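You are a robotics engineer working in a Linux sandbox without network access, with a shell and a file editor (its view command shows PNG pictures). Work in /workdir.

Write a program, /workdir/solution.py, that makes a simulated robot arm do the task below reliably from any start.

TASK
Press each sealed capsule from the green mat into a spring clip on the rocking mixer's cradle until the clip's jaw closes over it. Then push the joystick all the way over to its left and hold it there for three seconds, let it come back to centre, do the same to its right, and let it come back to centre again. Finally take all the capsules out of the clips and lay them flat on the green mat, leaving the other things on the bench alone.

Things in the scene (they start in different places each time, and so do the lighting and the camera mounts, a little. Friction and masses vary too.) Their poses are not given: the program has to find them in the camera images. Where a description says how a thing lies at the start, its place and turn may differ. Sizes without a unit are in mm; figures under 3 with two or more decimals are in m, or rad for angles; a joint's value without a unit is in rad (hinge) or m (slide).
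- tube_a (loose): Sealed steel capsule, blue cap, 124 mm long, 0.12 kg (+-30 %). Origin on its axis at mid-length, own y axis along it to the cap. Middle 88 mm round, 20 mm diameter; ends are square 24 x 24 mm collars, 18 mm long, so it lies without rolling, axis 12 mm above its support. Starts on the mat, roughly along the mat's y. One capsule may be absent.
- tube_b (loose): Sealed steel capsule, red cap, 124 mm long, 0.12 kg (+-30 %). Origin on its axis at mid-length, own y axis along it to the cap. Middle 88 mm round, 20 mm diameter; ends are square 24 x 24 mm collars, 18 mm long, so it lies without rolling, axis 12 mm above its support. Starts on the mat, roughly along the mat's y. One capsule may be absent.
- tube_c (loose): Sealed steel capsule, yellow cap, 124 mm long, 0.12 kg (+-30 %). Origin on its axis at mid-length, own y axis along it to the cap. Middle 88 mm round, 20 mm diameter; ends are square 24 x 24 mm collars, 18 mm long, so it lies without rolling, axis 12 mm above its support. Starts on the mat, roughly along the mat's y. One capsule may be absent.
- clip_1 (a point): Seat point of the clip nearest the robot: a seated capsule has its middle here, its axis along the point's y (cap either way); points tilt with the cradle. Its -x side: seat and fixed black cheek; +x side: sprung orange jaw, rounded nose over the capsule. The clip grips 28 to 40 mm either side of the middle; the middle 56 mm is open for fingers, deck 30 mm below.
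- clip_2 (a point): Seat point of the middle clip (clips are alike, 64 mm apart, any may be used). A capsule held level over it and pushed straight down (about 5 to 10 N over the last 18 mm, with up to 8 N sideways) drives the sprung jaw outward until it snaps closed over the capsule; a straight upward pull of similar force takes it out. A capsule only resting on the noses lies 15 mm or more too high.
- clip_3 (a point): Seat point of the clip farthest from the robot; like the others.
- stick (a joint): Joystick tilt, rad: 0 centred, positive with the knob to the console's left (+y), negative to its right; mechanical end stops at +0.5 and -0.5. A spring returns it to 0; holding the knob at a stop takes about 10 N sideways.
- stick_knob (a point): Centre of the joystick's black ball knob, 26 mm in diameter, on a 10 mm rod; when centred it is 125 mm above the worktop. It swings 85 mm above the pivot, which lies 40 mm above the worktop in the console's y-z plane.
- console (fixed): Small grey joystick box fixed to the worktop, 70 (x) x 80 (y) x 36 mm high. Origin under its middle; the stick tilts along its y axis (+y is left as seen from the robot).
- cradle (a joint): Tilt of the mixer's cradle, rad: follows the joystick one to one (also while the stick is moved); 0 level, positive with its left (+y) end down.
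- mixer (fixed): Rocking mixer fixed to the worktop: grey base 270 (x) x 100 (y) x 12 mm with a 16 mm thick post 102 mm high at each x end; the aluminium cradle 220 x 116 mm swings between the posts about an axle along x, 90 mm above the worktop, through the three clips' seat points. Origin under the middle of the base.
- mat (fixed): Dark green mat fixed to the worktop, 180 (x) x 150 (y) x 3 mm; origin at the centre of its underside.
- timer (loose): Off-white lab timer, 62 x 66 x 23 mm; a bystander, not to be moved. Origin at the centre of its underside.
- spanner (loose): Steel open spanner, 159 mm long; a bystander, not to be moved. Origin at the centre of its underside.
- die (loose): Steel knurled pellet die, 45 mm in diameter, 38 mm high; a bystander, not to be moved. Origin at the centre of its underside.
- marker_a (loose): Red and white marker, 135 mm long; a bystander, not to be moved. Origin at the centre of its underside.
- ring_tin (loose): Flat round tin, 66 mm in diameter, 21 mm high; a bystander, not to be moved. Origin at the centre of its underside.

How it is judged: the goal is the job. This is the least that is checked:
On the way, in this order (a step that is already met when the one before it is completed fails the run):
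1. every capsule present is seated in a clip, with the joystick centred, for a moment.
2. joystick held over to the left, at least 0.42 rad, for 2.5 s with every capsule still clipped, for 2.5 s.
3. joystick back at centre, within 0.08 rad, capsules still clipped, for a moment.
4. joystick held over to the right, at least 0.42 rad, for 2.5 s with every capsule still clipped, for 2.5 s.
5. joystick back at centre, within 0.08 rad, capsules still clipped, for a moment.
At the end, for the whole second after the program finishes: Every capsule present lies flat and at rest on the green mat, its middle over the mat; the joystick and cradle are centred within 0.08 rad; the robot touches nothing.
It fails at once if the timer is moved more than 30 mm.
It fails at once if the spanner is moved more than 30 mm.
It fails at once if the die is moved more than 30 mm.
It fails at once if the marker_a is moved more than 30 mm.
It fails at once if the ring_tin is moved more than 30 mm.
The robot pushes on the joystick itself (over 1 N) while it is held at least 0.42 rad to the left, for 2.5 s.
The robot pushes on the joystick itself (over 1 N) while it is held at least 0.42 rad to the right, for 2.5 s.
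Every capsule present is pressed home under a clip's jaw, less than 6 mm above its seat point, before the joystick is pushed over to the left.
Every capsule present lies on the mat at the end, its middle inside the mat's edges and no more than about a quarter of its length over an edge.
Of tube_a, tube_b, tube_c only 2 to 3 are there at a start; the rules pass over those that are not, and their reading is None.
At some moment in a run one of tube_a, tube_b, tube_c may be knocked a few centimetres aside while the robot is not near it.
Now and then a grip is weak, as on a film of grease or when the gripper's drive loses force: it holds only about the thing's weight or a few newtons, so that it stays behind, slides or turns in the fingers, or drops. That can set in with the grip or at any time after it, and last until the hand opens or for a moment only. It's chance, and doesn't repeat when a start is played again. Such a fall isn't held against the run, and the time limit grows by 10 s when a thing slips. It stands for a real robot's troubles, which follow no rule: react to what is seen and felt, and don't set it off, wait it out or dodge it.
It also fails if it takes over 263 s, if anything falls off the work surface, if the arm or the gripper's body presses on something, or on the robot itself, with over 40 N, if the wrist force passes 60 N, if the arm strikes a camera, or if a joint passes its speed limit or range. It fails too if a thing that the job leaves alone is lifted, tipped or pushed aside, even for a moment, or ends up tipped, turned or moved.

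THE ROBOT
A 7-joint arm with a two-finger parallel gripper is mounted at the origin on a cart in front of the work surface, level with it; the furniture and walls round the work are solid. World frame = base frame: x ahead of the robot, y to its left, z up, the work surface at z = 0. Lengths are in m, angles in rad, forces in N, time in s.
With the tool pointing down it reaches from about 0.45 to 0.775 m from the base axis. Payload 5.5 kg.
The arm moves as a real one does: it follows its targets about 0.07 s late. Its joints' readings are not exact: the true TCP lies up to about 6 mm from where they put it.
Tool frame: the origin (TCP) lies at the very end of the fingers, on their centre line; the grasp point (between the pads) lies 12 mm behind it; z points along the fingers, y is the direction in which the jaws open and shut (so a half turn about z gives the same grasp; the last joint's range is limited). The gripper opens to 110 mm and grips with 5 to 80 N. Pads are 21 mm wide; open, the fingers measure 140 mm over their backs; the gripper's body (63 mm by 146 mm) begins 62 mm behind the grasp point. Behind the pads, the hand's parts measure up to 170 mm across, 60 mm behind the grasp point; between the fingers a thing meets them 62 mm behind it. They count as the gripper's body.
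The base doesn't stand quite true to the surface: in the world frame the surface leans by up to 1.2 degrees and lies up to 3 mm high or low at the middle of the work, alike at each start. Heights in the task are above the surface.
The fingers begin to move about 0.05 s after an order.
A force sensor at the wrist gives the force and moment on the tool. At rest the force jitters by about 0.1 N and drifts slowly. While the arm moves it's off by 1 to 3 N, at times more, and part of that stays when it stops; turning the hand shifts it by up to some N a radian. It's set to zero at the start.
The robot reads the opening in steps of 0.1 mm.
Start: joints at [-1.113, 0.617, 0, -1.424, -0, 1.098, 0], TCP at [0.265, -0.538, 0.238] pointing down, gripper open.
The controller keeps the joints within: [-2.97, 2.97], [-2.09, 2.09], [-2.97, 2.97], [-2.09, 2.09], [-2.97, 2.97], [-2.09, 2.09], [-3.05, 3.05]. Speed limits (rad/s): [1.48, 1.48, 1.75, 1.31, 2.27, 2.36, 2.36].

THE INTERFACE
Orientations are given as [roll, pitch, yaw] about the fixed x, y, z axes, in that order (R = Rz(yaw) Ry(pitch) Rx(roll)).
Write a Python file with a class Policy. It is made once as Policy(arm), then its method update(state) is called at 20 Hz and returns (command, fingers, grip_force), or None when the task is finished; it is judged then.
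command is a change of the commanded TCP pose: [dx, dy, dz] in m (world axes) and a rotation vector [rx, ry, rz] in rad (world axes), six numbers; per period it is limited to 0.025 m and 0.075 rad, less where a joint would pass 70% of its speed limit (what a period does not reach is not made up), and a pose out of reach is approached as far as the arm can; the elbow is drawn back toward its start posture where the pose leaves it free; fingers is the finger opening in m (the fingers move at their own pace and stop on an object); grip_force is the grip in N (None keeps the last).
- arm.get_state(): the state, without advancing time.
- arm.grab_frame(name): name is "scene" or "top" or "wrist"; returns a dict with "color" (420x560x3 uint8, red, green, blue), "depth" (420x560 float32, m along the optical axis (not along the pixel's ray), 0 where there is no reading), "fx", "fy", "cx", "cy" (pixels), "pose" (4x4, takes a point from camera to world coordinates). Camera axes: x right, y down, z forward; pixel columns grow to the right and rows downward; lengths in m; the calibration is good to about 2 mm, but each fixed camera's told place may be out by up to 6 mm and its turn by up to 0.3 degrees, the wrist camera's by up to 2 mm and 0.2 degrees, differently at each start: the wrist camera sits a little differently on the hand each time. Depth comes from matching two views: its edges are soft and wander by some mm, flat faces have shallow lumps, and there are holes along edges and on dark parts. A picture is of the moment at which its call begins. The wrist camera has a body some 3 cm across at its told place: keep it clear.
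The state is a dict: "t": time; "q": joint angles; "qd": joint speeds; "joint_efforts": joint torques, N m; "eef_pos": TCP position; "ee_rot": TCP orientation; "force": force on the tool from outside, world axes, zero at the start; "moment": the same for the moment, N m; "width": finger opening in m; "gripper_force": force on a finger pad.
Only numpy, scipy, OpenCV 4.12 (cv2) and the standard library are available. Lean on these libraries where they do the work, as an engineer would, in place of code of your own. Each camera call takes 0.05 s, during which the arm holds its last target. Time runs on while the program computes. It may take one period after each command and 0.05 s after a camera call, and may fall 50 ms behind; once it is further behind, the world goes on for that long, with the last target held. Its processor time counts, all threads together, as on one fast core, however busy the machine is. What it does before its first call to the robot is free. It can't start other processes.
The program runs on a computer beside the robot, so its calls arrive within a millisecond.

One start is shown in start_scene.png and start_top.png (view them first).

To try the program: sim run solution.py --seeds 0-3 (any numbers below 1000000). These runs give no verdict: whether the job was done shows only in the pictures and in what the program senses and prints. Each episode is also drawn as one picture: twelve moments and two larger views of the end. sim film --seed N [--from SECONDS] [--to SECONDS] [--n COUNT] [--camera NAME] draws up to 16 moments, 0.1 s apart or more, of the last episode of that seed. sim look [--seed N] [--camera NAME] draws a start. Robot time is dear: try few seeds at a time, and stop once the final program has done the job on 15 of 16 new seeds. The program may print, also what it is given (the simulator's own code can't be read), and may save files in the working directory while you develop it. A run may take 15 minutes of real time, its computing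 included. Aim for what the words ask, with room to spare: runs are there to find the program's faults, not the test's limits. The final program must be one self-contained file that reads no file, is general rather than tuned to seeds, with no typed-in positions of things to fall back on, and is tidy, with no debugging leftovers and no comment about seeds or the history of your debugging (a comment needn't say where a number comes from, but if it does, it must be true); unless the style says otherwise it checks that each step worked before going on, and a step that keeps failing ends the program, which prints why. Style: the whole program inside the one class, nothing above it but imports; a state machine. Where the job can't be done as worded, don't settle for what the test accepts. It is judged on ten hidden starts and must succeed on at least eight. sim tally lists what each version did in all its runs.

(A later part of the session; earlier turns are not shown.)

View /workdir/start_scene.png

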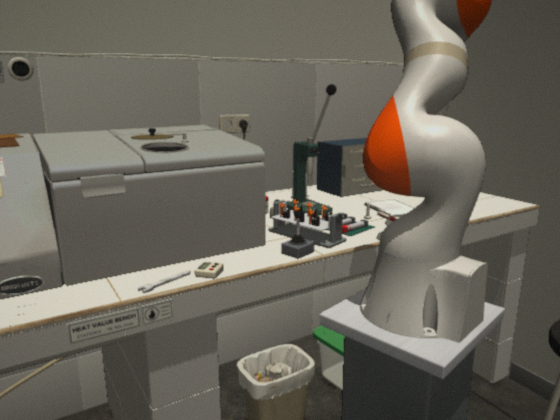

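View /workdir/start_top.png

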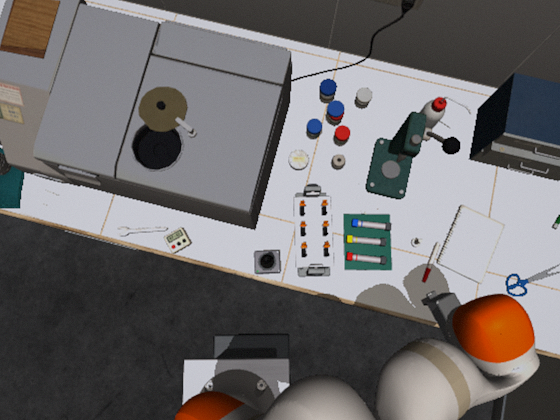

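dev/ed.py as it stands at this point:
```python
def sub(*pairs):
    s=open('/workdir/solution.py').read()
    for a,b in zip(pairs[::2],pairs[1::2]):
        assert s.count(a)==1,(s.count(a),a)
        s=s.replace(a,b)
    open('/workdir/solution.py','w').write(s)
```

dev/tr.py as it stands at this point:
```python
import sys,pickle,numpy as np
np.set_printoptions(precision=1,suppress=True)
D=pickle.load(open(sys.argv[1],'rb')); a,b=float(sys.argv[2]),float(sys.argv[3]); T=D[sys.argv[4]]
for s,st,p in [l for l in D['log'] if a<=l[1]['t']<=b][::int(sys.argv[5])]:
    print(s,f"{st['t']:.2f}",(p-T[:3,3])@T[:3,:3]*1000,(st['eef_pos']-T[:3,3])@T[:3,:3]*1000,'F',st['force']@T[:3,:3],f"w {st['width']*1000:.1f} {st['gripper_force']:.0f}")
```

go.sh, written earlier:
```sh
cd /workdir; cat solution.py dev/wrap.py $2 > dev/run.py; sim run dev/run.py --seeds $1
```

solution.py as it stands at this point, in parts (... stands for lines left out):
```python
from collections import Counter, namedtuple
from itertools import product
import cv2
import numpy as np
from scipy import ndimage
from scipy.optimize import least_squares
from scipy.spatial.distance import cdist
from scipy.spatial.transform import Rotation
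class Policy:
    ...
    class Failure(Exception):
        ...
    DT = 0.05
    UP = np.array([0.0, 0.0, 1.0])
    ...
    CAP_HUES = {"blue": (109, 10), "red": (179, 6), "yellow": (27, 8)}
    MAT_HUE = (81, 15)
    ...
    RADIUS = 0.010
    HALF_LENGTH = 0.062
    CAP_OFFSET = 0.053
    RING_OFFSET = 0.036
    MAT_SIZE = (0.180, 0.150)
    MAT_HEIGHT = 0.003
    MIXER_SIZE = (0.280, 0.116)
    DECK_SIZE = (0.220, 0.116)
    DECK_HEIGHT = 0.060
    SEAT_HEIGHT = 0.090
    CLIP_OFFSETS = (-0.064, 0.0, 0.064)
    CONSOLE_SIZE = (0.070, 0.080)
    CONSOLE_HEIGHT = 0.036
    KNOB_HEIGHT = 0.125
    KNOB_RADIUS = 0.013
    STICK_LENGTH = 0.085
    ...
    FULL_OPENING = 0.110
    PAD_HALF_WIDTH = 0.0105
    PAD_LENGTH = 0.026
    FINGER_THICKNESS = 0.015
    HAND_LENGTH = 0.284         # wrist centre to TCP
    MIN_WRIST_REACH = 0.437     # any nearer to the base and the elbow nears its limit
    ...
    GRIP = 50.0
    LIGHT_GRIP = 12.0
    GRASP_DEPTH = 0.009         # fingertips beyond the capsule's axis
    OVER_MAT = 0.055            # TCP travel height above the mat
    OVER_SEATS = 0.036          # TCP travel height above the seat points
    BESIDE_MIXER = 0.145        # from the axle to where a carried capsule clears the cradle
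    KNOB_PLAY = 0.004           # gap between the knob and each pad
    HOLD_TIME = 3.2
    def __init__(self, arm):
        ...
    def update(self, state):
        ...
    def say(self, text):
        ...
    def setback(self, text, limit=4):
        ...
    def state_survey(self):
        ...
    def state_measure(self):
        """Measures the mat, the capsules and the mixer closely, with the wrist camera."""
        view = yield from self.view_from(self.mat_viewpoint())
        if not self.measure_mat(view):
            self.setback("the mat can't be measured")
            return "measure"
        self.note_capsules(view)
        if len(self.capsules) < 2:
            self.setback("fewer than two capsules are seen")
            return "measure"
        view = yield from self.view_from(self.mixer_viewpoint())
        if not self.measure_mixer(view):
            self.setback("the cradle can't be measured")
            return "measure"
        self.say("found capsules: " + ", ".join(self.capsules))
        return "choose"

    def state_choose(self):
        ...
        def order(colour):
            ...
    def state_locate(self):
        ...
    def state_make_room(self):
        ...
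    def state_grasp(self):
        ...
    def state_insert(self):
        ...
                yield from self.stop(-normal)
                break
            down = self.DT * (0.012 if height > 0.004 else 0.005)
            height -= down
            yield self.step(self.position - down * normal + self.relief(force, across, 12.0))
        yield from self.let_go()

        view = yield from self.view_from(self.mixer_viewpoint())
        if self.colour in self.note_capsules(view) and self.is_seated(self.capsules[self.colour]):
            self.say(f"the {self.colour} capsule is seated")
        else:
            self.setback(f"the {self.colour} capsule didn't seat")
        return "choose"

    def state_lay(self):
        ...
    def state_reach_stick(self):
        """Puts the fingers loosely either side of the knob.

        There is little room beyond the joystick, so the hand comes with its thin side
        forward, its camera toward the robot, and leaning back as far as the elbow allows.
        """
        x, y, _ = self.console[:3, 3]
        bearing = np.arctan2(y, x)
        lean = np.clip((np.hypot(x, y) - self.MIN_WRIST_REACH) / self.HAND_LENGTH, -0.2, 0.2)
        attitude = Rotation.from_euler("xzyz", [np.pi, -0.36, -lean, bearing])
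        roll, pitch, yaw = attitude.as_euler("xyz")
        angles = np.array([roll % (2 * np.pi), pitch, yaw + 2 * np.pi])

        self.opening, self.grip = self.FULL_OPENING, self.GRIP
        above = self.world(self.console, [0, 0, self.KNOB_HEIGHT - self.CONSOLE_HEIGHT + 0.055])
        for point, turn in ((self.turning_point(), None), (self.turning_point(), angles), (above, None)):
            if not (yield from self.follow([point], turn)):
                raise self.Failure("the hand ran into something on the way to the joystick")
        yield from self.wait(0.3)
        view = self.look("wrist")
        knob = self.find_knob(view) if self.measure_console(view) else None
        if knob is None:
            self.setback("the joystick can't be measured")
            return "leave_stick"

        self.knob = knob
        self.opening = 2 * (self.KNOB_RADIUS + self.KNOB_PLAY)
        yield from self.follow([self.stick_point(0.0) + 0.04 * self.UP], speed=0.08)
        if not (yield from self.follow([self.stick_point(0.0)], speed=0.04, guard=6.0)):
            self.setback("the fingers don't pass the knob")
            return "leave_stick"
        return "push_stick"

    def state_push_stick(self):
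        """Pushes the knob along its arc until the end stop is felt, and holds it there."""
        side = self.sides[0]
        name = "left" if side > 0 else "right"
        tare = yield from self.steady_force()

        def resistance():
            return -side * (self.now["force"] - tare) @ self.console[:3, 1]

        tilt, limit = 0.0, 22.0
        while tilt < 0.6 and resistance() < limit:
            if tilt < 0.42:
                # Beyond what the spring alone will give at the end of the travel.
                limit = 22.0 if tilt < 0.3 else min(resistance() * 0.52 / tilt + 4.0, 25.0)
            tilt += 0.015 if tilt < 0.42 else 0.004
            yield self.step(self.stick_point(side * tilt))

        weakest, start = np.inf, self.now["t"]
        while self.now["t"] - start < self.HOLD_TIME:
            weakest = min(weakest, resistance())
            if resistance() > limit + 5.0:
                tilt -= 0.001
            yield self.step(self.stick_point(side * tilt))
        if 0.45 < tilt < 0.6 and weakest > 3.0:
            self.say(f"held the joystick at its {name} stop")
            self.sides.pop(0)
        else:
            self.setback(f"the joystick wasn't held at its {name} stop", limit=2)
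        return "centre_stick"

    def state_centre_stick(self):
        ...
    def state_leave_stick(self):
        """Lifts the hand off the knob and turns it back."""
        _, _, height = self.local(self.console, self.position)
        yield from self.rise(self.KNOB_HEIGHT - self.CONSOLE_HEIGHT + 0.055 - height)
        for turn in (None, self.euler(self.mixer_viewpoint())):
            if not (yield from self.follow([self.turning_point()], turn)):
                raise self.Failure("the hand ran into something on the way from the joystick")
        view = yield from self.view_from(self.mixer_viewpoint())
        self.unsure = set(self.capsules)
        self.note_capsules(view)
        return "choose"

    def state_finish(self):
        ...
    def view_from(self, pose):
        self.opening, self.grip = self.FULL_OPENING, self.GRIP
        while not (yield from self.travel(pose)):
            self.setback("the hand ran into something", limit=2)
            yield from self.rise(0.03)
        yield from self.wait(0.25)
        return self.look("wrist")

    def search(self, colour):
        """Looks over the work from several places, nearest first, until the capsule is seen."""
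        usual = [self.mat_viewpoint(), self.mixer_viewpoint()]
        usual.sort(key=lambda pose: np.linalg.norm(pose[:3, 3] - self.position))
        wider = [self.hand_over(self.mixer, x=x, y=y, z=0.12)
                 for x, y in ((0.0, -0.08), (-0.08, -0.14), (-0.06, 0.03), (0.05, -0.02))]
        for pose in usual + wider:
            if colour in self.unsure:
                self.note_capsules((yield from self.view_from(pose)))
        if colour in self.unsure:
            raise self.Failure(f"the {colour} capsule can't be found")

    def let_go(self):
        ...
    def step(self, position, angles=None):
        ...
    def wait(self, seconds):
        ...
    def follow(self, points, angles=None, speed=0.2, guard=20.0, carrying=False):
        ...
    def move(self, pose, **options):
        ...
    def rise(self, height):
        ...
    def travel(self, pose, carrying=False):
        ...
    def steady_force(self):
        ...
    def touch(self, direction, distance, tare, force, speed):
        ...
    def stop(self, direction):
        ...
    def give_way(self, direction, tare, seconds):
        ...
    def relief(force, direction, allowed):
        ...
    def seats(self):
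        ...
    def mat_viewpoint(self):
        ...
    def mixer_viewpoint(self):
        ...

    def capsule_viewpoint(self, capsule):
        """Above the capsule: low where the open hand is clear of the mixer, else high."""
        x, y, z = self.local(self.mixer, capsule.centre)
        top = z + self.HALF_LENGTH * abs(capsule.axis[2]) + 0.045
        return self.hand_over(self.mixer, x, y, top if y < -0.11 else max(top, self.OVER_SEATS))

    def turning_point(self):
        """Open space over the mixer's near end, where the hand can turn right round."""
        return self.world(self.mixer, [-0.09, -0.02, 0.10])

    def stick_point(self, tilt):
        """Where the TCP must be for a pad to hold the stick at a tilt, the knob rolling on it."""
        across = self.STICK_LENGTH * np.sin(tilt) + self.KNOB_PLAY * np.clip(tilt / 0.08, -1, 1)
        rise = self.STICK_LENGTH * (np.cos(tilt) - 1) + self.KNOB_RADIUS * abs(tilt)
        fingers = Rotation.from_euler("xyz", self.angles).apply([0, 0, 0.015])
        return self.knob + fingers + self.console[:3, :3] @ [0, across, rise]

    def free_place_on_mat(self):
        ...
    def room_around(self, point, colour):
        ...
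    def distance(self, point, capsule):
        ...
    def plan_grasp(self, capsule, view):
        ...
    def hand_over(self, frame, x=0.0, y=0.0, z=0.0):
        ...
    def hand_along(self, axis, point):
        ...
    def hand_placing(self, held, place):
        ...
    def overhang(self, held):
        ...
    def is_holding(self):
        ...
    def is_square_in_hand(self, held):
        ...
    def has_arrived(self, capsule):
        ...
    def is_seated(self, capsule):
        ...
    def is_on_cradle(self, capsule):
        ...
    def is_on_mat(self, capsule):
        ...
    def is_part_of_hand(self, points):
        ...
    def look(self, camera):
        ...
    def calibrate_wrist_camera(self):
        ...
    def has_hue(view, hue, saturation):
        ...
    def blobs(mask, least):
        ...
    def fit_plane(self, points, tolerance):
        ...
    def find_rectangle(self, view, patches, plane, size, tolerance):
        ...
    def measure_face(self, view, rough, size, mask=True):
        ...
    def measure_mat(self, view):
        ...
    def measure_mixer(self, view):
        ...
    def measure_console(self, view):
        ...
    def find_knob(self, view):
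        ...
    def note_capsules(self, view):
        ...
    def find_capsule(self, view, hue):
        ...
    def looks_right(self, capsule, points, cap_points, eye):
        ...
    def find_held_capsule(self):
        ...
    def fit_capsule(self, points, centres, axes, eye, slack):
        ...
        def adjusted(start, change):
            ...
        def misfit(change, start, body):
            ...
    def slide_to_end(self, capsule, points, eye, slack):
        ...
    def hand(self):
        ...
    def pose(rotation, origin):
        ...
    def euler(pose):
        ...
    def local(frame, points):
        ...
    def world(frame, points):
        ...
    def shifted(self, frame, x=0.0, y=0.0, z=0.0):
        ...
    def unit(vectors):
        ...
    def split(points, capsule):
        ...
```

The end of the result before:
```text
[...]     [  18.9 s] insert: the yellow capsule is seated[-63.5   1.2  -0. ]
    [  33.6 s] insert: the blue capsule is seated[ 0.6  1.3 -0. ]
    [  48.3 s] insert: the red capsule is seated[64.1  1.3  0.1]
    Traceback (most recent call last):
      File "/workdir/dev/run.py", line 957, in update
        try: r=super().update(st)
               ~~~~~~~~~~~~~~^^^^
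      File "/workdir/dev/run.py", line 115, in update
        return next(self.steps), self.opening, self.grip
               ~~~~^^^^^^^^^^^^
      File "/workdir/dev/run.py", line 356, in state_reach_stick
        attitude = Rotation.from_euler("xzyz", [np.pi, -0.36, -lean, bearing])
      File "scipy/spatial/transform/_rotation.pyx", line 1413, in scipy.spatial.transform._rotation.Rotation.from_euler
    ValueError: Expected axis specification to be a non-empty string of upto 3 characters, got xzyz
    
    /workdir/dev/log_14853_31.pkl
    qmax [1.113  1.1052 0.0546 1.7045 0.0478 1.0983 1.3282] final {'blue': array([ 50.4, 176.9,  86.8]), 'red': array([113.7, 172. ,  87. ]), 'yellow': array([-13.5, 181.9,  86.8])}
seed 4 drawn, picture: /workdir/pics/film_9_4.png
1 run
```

```bash
cd /workdir/dev; python3 - <<'E'
from ed import sub
sub('''Rotation.from_euler("xzyz", [np.pi, -0.36, -lean, bearing])''','''Rotation.from_euler("yz", [-lean, bearing]) * Rotation.from_euler("xz", [np.pi, -0.36])''')
E
wc -l ../solution.py; rm -f log_*; sh go.sh 4
```

```text
943 ../solution.py
seed 4: ran (123.92 s, 1.07 s of it while the program computed)
  peaks (forces smoothed over 0.04 s; joint_speed as a share of its limit): {'wrist_N': 22.36, 'joint_speed': 0.51}
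  printed:
    [   4.2 s] measure: found capsules: blue, red, yellow
    [  18.9 s] insert: the yellow capsule is seated[-63.5   1.3  -0. ]
    [  33.5 s] insert: the blue capsule is seated[-0.2  1.3  0. ]
    [  48.2 s] insert: the red capsule is seated[64.   1.3  0.1]
    [  64.3 s] push_stick: held the joystick at its left stop
    [  72.8 s] push_stick: held the joystick at its right stop
    [  95.9 s] lay: the yellow capsule lies on the mat
    [ 108.4 s] lay: the blue capsule lies on the mat
    [ 121.6 s] lay: the red capsule lies on the mat
    [ 122.4 s] finish: all capsules are back on the mat
    /workdir/dev/log_15116_78.pkl
    qmax [1.113  1.1137 0.5327 1.991  0.3413 1.0983 3.0385] final {'blue': array([ 0.9,  1.5, 12. ]), 'red': array([-50.9,   1.5,  12. ]), 'yellow': array([52.8,  1.5, 11.9])}
seed 4 drawn, picture: /workdir/pics/film_10_4.png
1 run
```

```bash
cd /workdir/dev; python3 tr.py log_15116_78.pkl 57.5 61.6 console 3;python3 tr.py log_15116_78.pkl 64 70.3 console 3; python3 - <<'E'
import pickle,numpy as np
D=pickle.load(open('log_15116_78.pkl','rb'))
for s,st,p in D['log'][::20]:
    if 48<st['t']<85: print(s,round(st['t']),st['q'].round(2),((p-st['eef_pos'])*1000).round(1))
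E
cd ..; sim film --seed 4 --from 55 --to 76 --n 8 --camera scene
```

View /workdir/pics/film_10_4.png

```text
reach_stick 57.51 [ 2.4  0.2 81.7] [ 2.4  0.2 85.8] F [0.5 0.6 0.3] w 33.9 0
reach_stick 57.66 [ 2.4  0.2 76.6] [ 2.4  0.2 80.2] F [ 0.2  0.8 -0.4] w 33.9 0
reach_stick 57.81 [ 2.4  0.2 74.3] [ 2.4  0.2 75.7] F [ 0.9  0.6 -0.5] w 33.9 0
push_stick 57.96 [ 2.4  0.2 74.1] [ 2.4  0.2 74.2] F [0.7 0.6 0.1] w 33.9 0
push_stick 58.11 [ 2.4  0.2 74.1] [ 2.4  0.2 74.1] F [0.6 0.6 0.1] w 33.9 0
push_stick 58.26 [ 2.4  4.2 74.4] [ 2.4  0.5 74.1] F [ 0.3 -0.9  0.1] w 33.9 0
push_stick 58.41 [ 2.4 10.3 74.8] [ 2.4  5.8 74.5] F [ 0.5  0.2 -0.1] w 33.9 0
push_stick 58.56 [ 2.4 14.4 75. ] [ 2.4 11.5 74.9] F [ 0.5 -1.   2. ] w 34.1 1
push_stick 58.71 [ 2.4 18.2 75.1] [ 2.4 15.3 75.1] F [ 0.7 -1.5  2.4] w 34.1 1
push_stick 58.86 [ 2.4 21.9 74.9] [ 2.5 19.1 75.1] F [ 0.2 -2.3  2.7] w 34.1 1
push_stick 59.01 [ 2.4 25.6 74.6] [ 2.5 22.8 74.9] F [ 1.1 -3.4  2.8] w 34.1 2
push_stick 59.16 [ 2.4 29.3 74.2] [ 2.5 26.4 74.6] F [ 1.  -3.9  3.2] w 34.1 2
push_stick 59.31 [ 2.4 32.9 73.6] [ 2.5 30.1 74.1] F [ 0.8 -4.6  3.4] w 34.1 2
push_stick 59.46 [ 2.4 36.5 72.8] [ 2.5 33.6 73.4] F [ 1.  -4.5  4.3] w 34.1 2
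push_stick 59.61 [ 2.4 39.2 72.1] [ 2.5 37.2 72.6] F [ 1.2 -5.4  5.1] w 34.1 3
push_stick 59.76 [ 2.4 40.1 71.8] [ 2.5 39.1 72.1] F [ 1.1 -5.4  4.8] w 34.1 3
push_stick 59.91 [ 2.4 41.  71.5] [ 2.5 40.  71.8] F [ 1.1 -6.   5.1] w 34.1 3
push_stick 60.06 [ 2.4 41.9 71.2] [ 2.5 40.9 71.5] F [ 0.9 -6.   5. ] w 34.1 3
push_stick 60.21 [ 2.4 42.8 70.9] [ 2.5 41.8 71.2] F [ 0.6 -5.8  5.6] w 34.1 3
push_stick 60.36 [ 2.4 43.7 70.6] [ 2.5 42.7 70.9] F [ 0.5 -6.1  5.6] w 34.1 3
push_stick 60.51 [ 2.4 44.6 70.3] [ 2.5 43.6 70.6] F [ 0.1 -6.2  6.3] w 34.1 3
push_stick 60.66 [ 2.4 45.5 69.9] [ 2.5 44.5 70.3] F [ 0.4 -6.2  6.2] w 34.1 3
push_stick 60.81 [ 2.4 46.4 69.6] [ 2.5 45.4 69.9] F [ 0.4 -6.4  6. ] w 34.1 3
push_stick 60.96 [ 2.4 47.3 69.2] [ 2.5 46.2 69.6] F [  0.3 -10.8  10. ] w 34.1 5
push_stick 61.11 [ 2.4 47.3 69.2] [ 2.5 46.4 69.5] F [ -0.9 -15.7  14. ] w 34.2 8
push_stick 61.26 [ 2.4 47.3 69.2] [ 2.5 46.4 69.5] F [ -0.8 -14.9  14.6] w 34.2 7
push_stick 61.41 [ 2.4 47.3 69.2] [ 2.5 46.4 69.5] F [ -0.8 -14.9  14.6] w 34.2 7
push_stick 61.56 [ 2.4 47.3 69.2] [ 2.5 46.4 69.5] F [ -0.9 -14.9  14.6] w 34.2 7
push_stick 64.01 [ 2.4 47.3 69.2] [ 2.5 46.4 69.5] F [ -0.8 -14.9  14.7] w 34.2 7
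push_stick 64.16 [ 2.4 47.3 69.2] [ 2.5 46.4 69.5] F [ -0.9 -14.9  14.7] w 34.2 7
centre_stick 64.31 [ 2.4 47.1 69.3] [ 2.5 46.4 69.5] F [ -0.9 -14.7  14.5] w 34.2 7
centre_stick 64.46 [ 2.4 44.8 70.2] [ 2.5 46.  69.6] F [ 0.2 -6.7  5.8] w 34.1 3
centre_stick 64.61 [ 2.4 39.7 71.8] [ 2.4 43.2 70.7] F [ 0.3 -5.2  4.4] w 34.1 3
centre_stick 64.76 [ 2.4 33.9 73.3] [ 2.4 37.8 72.3] F [ 0.  -4.6  2.9] w 34.1 3
centre_stick 64.91 [ 2.4 28.1 74.3] [ 2.4 32.  73.6] F [ 0.9 -4.   0.8] w 34.1 2
centre_stick 65.06 [ 2.4 22.1 74.8] [ 2.3 26.2 74.4] F [-0.  -2.9 -0.8] w 34.1 2
centre_stick 65.21 [ 2.4 16.1 75. ] [ 2.3 20.3 74.9] F [ 0.6 -1.3 -1.1] w 34.1 1
centre_stick 65.36 [ 2.4 10.1 74.8] [ 2.3 14.4 74.9] F [-0.4  0.3 -1.1] w 34.1 1
centre_stick 65.51 [ 2.4  4.4 74.4] [ 2.3  8.4 74.7] F [ 0.7  0.7 -0.7] w 33.9 0
centre_stick 65.66 [ 2.4  0.9 74.1] [ 2.4  3.2 74.3] F [ 0.3  0.1 -0.6] w 33.9 0
centre_stick 65.81 [ 2.4  0.2 74.1] [ 2.4  0.5 74.1] F [0.4 0.5 0. ] w 33.9 0
centre_stick 65.96 [ 2.4  0.2 74.1] [ 2.4  0.2 74.1] F [ 0.3  0.6 -0.1] w 33.9 0
centre_stick 66.11 [ 2.4  0.2 74.1] [ 2.4  0.2 74.1] F [ 0.5  0.6 -0.1] w 33.9 0
centre_stick 66.26 [ 2.4  0.2 74.1] [ 2.4  0.2 74.1] F [ 0.4  0.7 -0. ] w 33.9 0
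centre_stick 66.41 [ 2.4  0.2 74.1] [ 2.4  0.2 74.1] F [0.4 0.8 0. ] w 33.9 0
push_stick 66.61 [ 2.4  0.2 74.1] [ 2.4  0.2 74.1] F [ 0.4  0.7 -0. ] w 33.9 0
push_stick 66.76 [ 2.4 -1.8 74.3] [ 2.4  0.2 74.1] F [ 0.4  0.8 -0. ] w 33.9 0
push_stick 66.91 [ 2.4 -7.9 74.7] [ 2.4 -3.5 74.4] F [ 0.8  0.1 -0.2] w 33.9 0
push_stick 67.06 [  2.4 -12.7  75. ] [ 2.4 -9.5 74.8] F [0.5 1.5 1.4] w 34.1 1
push_stick 67.21 [  2.4 -16.5  75.1] [  2.4 -13.7  75. ] F [-0.3  2.6  1.4] w 34.1 1
push_stick 67.36 [  2.4 -20.3  75. ] [  2.4 -17.4  75.1] F [-0.1  3.9  0.9] w 34.1 1
push_stick 67.51 [  2.4 -24.   74.8] [  2.4 -21.2  75. ] F [-0.3  5.   0.9] w 34.1 2
push_stick 67.66 [  2.4 -27.7  74.4] [  2.4 -24.8  74.7] F [-0.3  5.1  1.4] w 34.1 2
push_stick 67.81 [  2.4 -31.4  73.8] [  2.3 -28.5  74.2] F [-0.5  6.   1.1] w 34.1 2
push_stick 67.96 [  2.4 -34.9  73. ] [  2.3 -32.   73.6] F [-0.2  6.4  0.8] w 34.1 3
push_stick 68.11 [  2.4 -38.5  72.1] [  2.3 -35.6  72.8] F [-1.1  7.5  1.6] w 34.1 3
push_stick 68.26 [  2.4 -39.4  71.9] [  2.3 -38.3  72.1] F [-0.9  7.3  2.1] w 34.1 3
push_stick 68.41 [  2.4 -40.3  71.6] [  2.3 -39.3  71.8] F [-1.1  7.6  2.6] w 34.1 3
push_stick 68.56 [  2.4 -41.2  71.3] [  2.3 -40.2  71.5] F [-1.2  8.1  2.7] w 34.1 3
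push_stick 68.71 [  2.4 -42.2  71. ] [  2.3 -41.1  71.2] F [-1.2  8.4  3.1] w 34.1 3
push_stick 68.86 [  2.4 -43.1  70.7] [  2.3 -42.   70.9] F [-1.5  8.2  3.1] w 34.1 3
push_stick 69.01 [  2.4 -44.   70.4] [  2.3 -42.9  70.6] F [-1.3  8.6  3.1] w 34.1 3
push_stick 69.16 [  2.4 -44.9  70.1] [  2.3 -43.8  70.3] F [-1.2  8.4  3.4] w 34.1 4
push_stick 69.31 [  2.4 -45.8  69.7] [  2.3 -44.7  70. ] F [-1.2  8.9  3.5] w 34.1 4
push_stick 69.46 [  2.4 -46.6  69.4] [  2.3 -45.5  69.7] F [-1.7 12.5  6.6] w 34.1 6
push_stick 69.61 [  2.4 -46.6  69.4] [  2.4 -45.6  69.5] F [-3.5 17.8 12.6] w 34.2 8
push_stick 69.76 [  2.4 -46.6  69.4] [  2.4 -45.6  69.5] F [-3.6 18.4 12.5] w 34.2 8
push_stick 69.91 [  2.4 -46.5  69.4] [  2.4 -45.6  69.5] F [-3.6 18.7 12.3] w 34.2 8
push_stick 70.06 [  2.4 -46.5  69.4] [  2.4 -45.6  69.6] F [-3.1 16.9 10.8] w 34.2 7
push_stick 70.21 [  2.4 -46.5  69.4] [  2.4 -45.6  69.6] F [-3.2 16.7 10.9] w 34.2 7
insert 48 [-0.31  0.72  0.   -1.45  0.    0.97  1.33] [ 0.  0. -0.]
reach_stick 49 [-0.42  0.53 -0.01 -1.72  0.01  0.9   1.21] [-1.6 -0.3  0.3]
reach_stick 50 [-0.52  0.53  0.13 -1.71 -0.08  0.91  0.6 ] [0. 0. 0.]
reach_stick 51 [-0.61  0.55  0.28 -1.71 -0.2   0.93 -0.29] [0. 0. 0.]
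reach_stick 52 [-0.68  0.55  0.37 -1.74 -0.3   0.91 -1.19] [ 0. -0.  0.]
reach_stick 53 [-0.76  0.54  0.46 -1.78 -0.34  0.85 -2.16] [ 0. -0. -0.]
reach_stick 54 [-0.84  0.54  0.53 -1.79 -0.33  0.83 -2.88] [-0.6  5.9 -0.5]
reach_stick 55 [-0.48  0.44  0.46 -1.98 -0.29  0.71 -2.56] [-1.2 11.  -1.1]
reach_stick 56 [-0.35  0.47  0.34 -1.98 -0.24  0.67 -2.58] [ 1.7 -0.3 -4.3]
reach_stick 57 [-0.28  0.51  0.25 -1.98 -0.22  0.6  -2.6 ] [ 0.  -0.  -4.1]
push_stick 58 [-0.23  0.55  0.21 -1.99 -0.21  0.55 -2.6 ] [0.7 4.3 0.3]
push_stick 59 [-0.14  0.55  0.17 -1.98 -0.18  0.56 -2.56] [ 0.3  2.9 -0.5]
push_stick 60 [-0.08  0.56  0.13 -1.97 -0.15  0.55 -2.57] [ 0.1  1.  -0.3]
push_stick 61 [-0.06  0.56  0.11 -1.97 -0.13  0.55 -2.57] [ 0.   0.9 -0.2]
push_stick 62 [-0.06  0.56  0.11 -1.97 -0.13  0.55 -2.57] [-0.   0.9 -0.2]
push_stick 63 [-0.06  0.56  0.11 -1.97 -0.13  0.55 -2.57] [-0.   0.9 -0.2]
centre_stick 64 [-0.06  0.56  0.11 -1.97 -0.13  0.55 -2.57] [-0.   0.7 -0.1]
centre_stick 65 [-0.11  0.54  0.09 -1.98 -0.1   0.55 -2.66] [-0.6 -4.2 -0.1]
centre_stick 66 [-0.14  0.54  0.09 -1.99 -0.09  0.55 -2.71] [ 0. -0. -0.]
push_stick 67 [-0.18  0.54  0.08 -1.99 -0.08  0.55 -2.76] [-0.4 -2.9 -0.1]
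push_stick 68 [-0.22  0.54  0.08 -1.99 -0.06  0.54 -2.82] [-0.1 -1.  -0.2]
push_stick 69 [-0.23  0.55  0.07 -1.99 -0.06  0.53 -2.84] [-0.1 -1.1 -0.3]
push_stick 70 [-0.23  0.55  0.07 -1.99 -0.05  0.53 -2.84] [-0.1 -0.9 -0.1]
push_stick 71 [-0.23  0.55  0.07 -1.99 -0.05  0.53 -2.84] [-0.1 -1.  -0.1]
push_stick 72 [-0.23  0.55  0.07 -1.99 -0.05  0.53 -2.84] [-0.1 -1.  -0.1]
centre_stick 73 [-0.2   0.54  0.06 -1.99 -0.05  0.54 -2.81] [0.6 3.8 0.8]
centre_stick 74 [-0.11  0.54  0.05 -1.99 -0.05  0.55 -2.74] [ 0.   0.1 -0. ]
leave_stick 75 [-0.11  0.51  0.05 -1.98 -0.05  0.58 -2.75] [ 0.1 -0.  10.6]
leave_stick 76 [-0.14  0.41  0.05 -1.95 -0.03  0.72 -2.79] [  0.9 -16.7   0.8]
leave_stick 77 [-0.62  0.5   0.24 -1.79 -0.13  0.81 -3.04] [ 0.2 -1.5  0.1]
leave_stick 78 [-0.45  0.49  0.05 -1.78 -0.06  0.82 -2.4 ] [ 0. -0.  0.]
leave_stick 79 [-0.26  0.52 -0.18 -1.74  0.06  0.88 -1.49] [ 0. -0.  0.]
leave_stick 80 [-0.17  0.55 -0.31 -1.71  0.18  0.93 -0.6 ] [ 0. -0.  0.]
leave_stick 81 [-0.12  0.56 -0.41 -1.71  0.27  0.94  0.31] [ 0. -0.  0.]
leave_stick 82 [-0.11  0.56 -0.42 -1.72  0.28  0.92  1.  ] [ 5.7  1.6 -1.4]
leave_stick 83 [-0.14  0.74 -0.27 -1.45  0.22  0.98  1.18] [ 0. -0.  0.]
locate 85 [-0.23  0.65 -0.18 -1.69  0.16  0.81  1.15] [ 0.  0. -0.]
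picture: /workdir/pics/part_0_4.png
```

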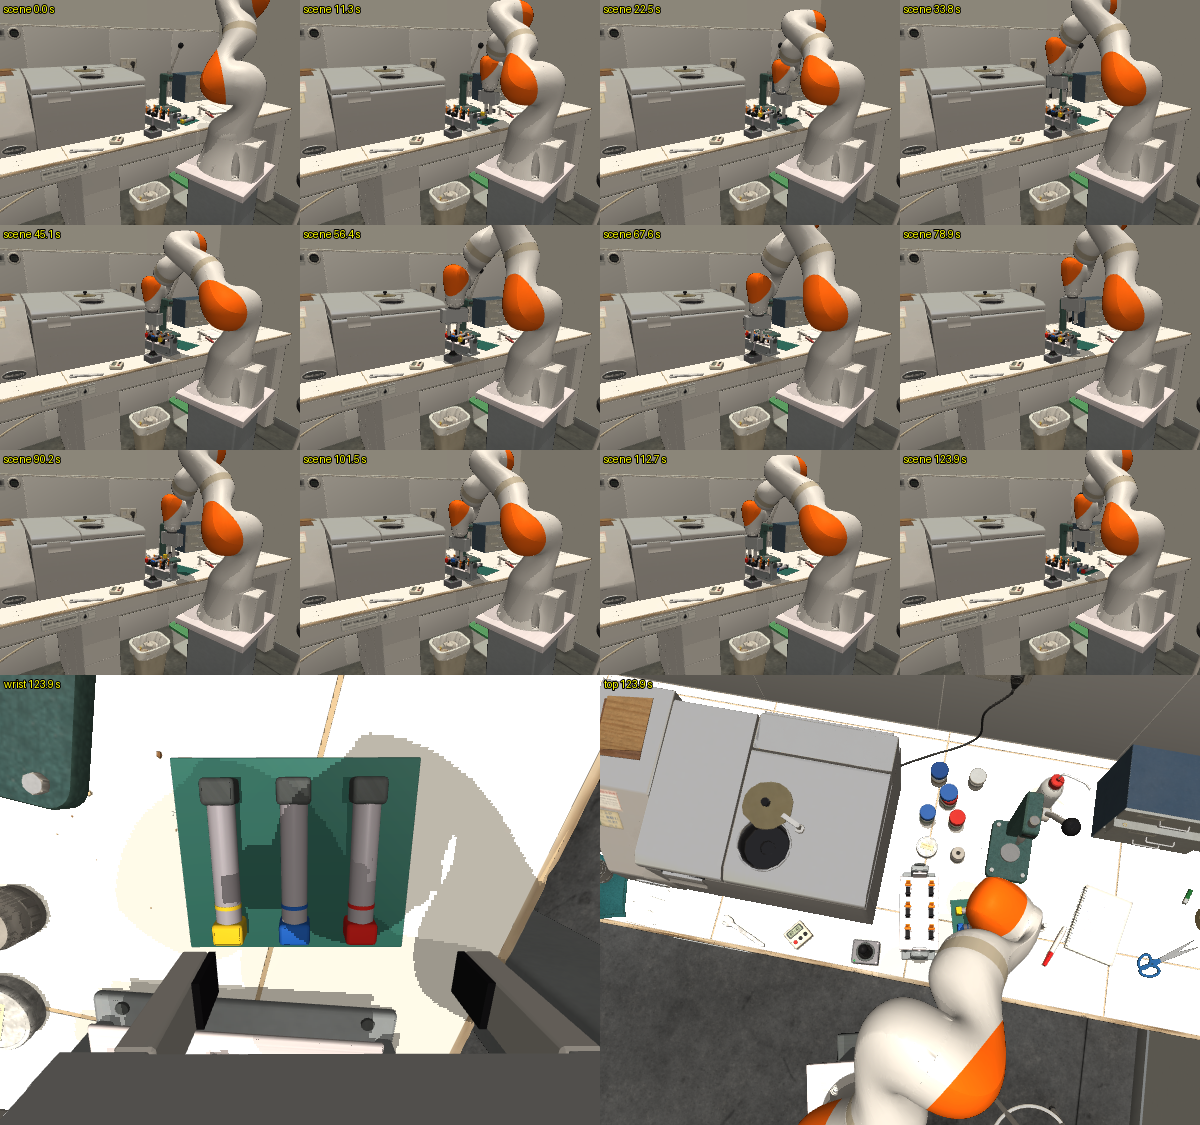

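```bash
cd /workdir/dev; python3 - <<'E'
from ed import sub
s=open('/workdir/solution.py').read()
a=s.index("        x, y, _ = self.console[:3, 3]\n"); b=s.index("        yield from self.wait(0.3)\n        view = self.look")
old1=s[a:b]
a=s.index("        _, _, height = self.local(self.console"); b=s.index("        view = yield from self.view_from(self.mixer_viewpoint())\n        self.unsure = set")
old2=s[a:b]
a=s.index("    def turning_point"); b=s.index("    def stick_point")
old3=s[a:b]
sub(old1,'''        self.opening, self.grip = 2 * (self.KNOB_RADIUS + self.KNOB_PLAY), self.GRIP
        yield from self.pass_through(self.way_to_stick())
''',
'''        self.opening = 2 * (self.KNOB_RADIUS + self.KNOB_PLAY)
        yield from self.follow([self.stick_point(0.0) + 0.04 * self.UP], speed=0.08)
''','''        lean = np.clip((np.hypot(*knob[:2]) - self.MIN_WRIST_REACH) / self.HAND_LENGTH, -0.2, 0.2)
        yield from self.follow([knob + 0.025 * self.UP], self.angles - [0, lean, 0], speed=0.06)
''',
'speed=0.04, guard=6.0','speed=0.03, guard=6.0',
old2,'''        _, _, height = self.local(self.console, self.position)
        yield from self.rise(max(self.KNOB_HEIGHT - self.CONSOLE_HEIGHT + 0.03 - height, 0.0))
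        yield from self.pass_through(reversed(self.way_to_stick()))
''',
old3,'''    def way_to_stick(self):
        """Points and angles that turn the hand round before the mixer, then bring it to the joystick.

        They keep close to the robot, and the hand turns nearly to the end of the last joint's range.
        """
        mixer, console = (np.arctan2(frame[1, 3], frame[0, 3]) for frame in (self.mixer, self.console))
        stations = ((mixer - 0.1, np.pi / 2), (mixer - 0.1, 2 * np.pi + mixer - 0.45),
                    (console, 2 * np.pi + console - 0.3))
        return [(np.r_[self.MIN_WRIST_REACH * np.array([np.cos(bearing), np.sin(bearing)]),
                       self.KNOB_HEIGHT + 0.075], np.array([np.pi, 0.0, yaw]))
                for bearing, yaw in stations]

''',
'''    def search(self''','''    def pass_through(self, stations):
        for point, angles in stations:
            if not (yield from self.follow([point], angles)):
                raise self.Failure("the hand ran into something between the mixer and the joystick")

    def search(self''',
'0.45 < tilt < 0.6','0.47 < tilt < 0.6')
E
rm -f log_*; sh go.sh 0-3
```

```text
seed 0: ran (112.08 s, 0.58 s of it while the program computed)
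  peaks (forces smoothed over 0.04 s; joint_speed as a share of its limit): {'wrist_N': 22.86, 'joint_speed': 0.43}
  printed:
    [   4.1 s] measure: found capsules: blue, red
    [  18.9 s] insert: the red capsule is seated[-63.8   1.2  -0.2]
    [  33.5 s] insert: the blue capsule is seated[ 0.5  1.1 -0.1]
    [  50.2 s] push_stick: held the joystick at its left stop
    [  58.6 s] push_stick: held the joystick at its right stop
    [  81.8 s] lay: the red capsule lies on the mat
    [  88.3 s] grasp: the blue capsule stayed behind
    [  95.9 s] grasp: the blue capsule stayed behind
    [ 109.8 s] lay: the blue capsule lies on the mat
    [ 110.6 s] finish: all capsules are back on the mat
    /workdir/dev/log_15786_50.pkl
    qmax [1.113  1.1163 0.6911 2.0166 0.3689 1.0983 2.8388] final {'blue': array([-29. ,   1.6,  12. ]), 'red': array([31.1,  1.6, 12. ])}
seed 1: ran (99.17 s, 0.28 s of it while the program computed)
  peaks (forces smoothed over 0.04 s; joint_speed as a share of its limit): {'wrist_N': 20.78, 'joint_speed': 0.46}
  printed:
    [   4.0 s] measure: found capsules: blue, red
    [  19.7 s] insert: the blue capsule is seated[-63.2   1.8  -0.2]
    [  34.9 s] insert: the red capsule is seated[ 0.6  1.8 -0.3]
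    [  51.8 s] push_stick: held the joystick at its left stop
    [  60.3 s] push_stick: held the joystick at its right stop
    [  83.6 s] lay: the blue capsule lies on the mat
    [  97.0 s] lay: the red capsule lies on the mat
    [  97.7 s] finish: all capsules are back on the mat
    /workdir/dev/log_15764_63.pkl
    qmax [1.113  1.0487 0.6779 2.0056 0.3455 1.1165 2.8374] final {'blue': array([30.2,  2.3, 11.9]), 'red': array([-29.1,   1. ,  11.9])}
seed 2: ran (103.9 s, 0.3 s of it while the program computed)
  peaks (forces smoothed over 0.04 s; joint_speed as a share of its limit): {'wrist_N': 23.29, 'joint_speed': 0.46}
  printed:
    [   4.0 s] measure: found capsules: red, yellow
    [  18.8 s] insert: the yellow capsule is seated[-63.7   0.6   0. ]
    [  25.5 s] grasp: the red capsule stayed behind
    [  41.2 s] insert: the red capsule is seated[0.6 1.6 0.1]
    [  57.7 s] push_stick: held the joystick at its left stop
    [  66.1 s] push_stick: held the joystick at its right stop
    [  89.1 s] lay: the yellow capsule lies on the mat
    [ 101.6 s] lay: the red capsule lies on the mat
    [ 102.4 s] finish: all capsules are back on the mat
    /workdir/dev/log_15773_32.pkl
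    qmax [1.113  1.0913 0.6544 2.0187 0.3431 1.0983 2.8732] final {'red': array([-29.9,   1. ,  12.1]), 'yellow': array([30.3,  1. , 12.1])}
seed 3: ran (99.0 s, 0.25 s of it while the program computed)
  peaks (forces smoothed over 0.04 s; joint_speed as a share of its limit): {'wrist_N': 23.54, 'joint_speed': 0.42}
  printed:
    [   4.2 s] measure: found capsules: blue, yellow
    [  19.7 s] insert: the blue capsule is seated[-63.4   1.1  -0.1]
    [  34.9 s] insert: the yellow capsule is seated[ 0.6  1.1 -0. ]
    [  51.8 s] push_stick: held the joystick at its left stop
    [  60.2 s] push_stick: held the joystick at its right stop
    [  83.5 s] lay: the blue capsule lies on the mat
    [  96.8 s] lay: the yellow capsule lies on the mat
    [  97.5 s] finish: all capsules are back on the mat
    /workdir/dev/log_15762_23.pkl
    qmax [1.113  1.026  0.6382 2.0186 0.3367 1.0983 2.8452] final {'blue': array([30.6,  1.4, 12.1]), 'yellow': array([-29.1,   1.5,  12. ])}
seed 0 drawn, picture: /workdir/pics/film_14_0.png
seed 1 drawn, picture: /workdir/pics/film_14_1.png
seed 2 drawn, picture: /workdir/pics/film_14_2.png
seed 3 drawn, picture: /workdir/pics/film_14_3.png
4 run
```

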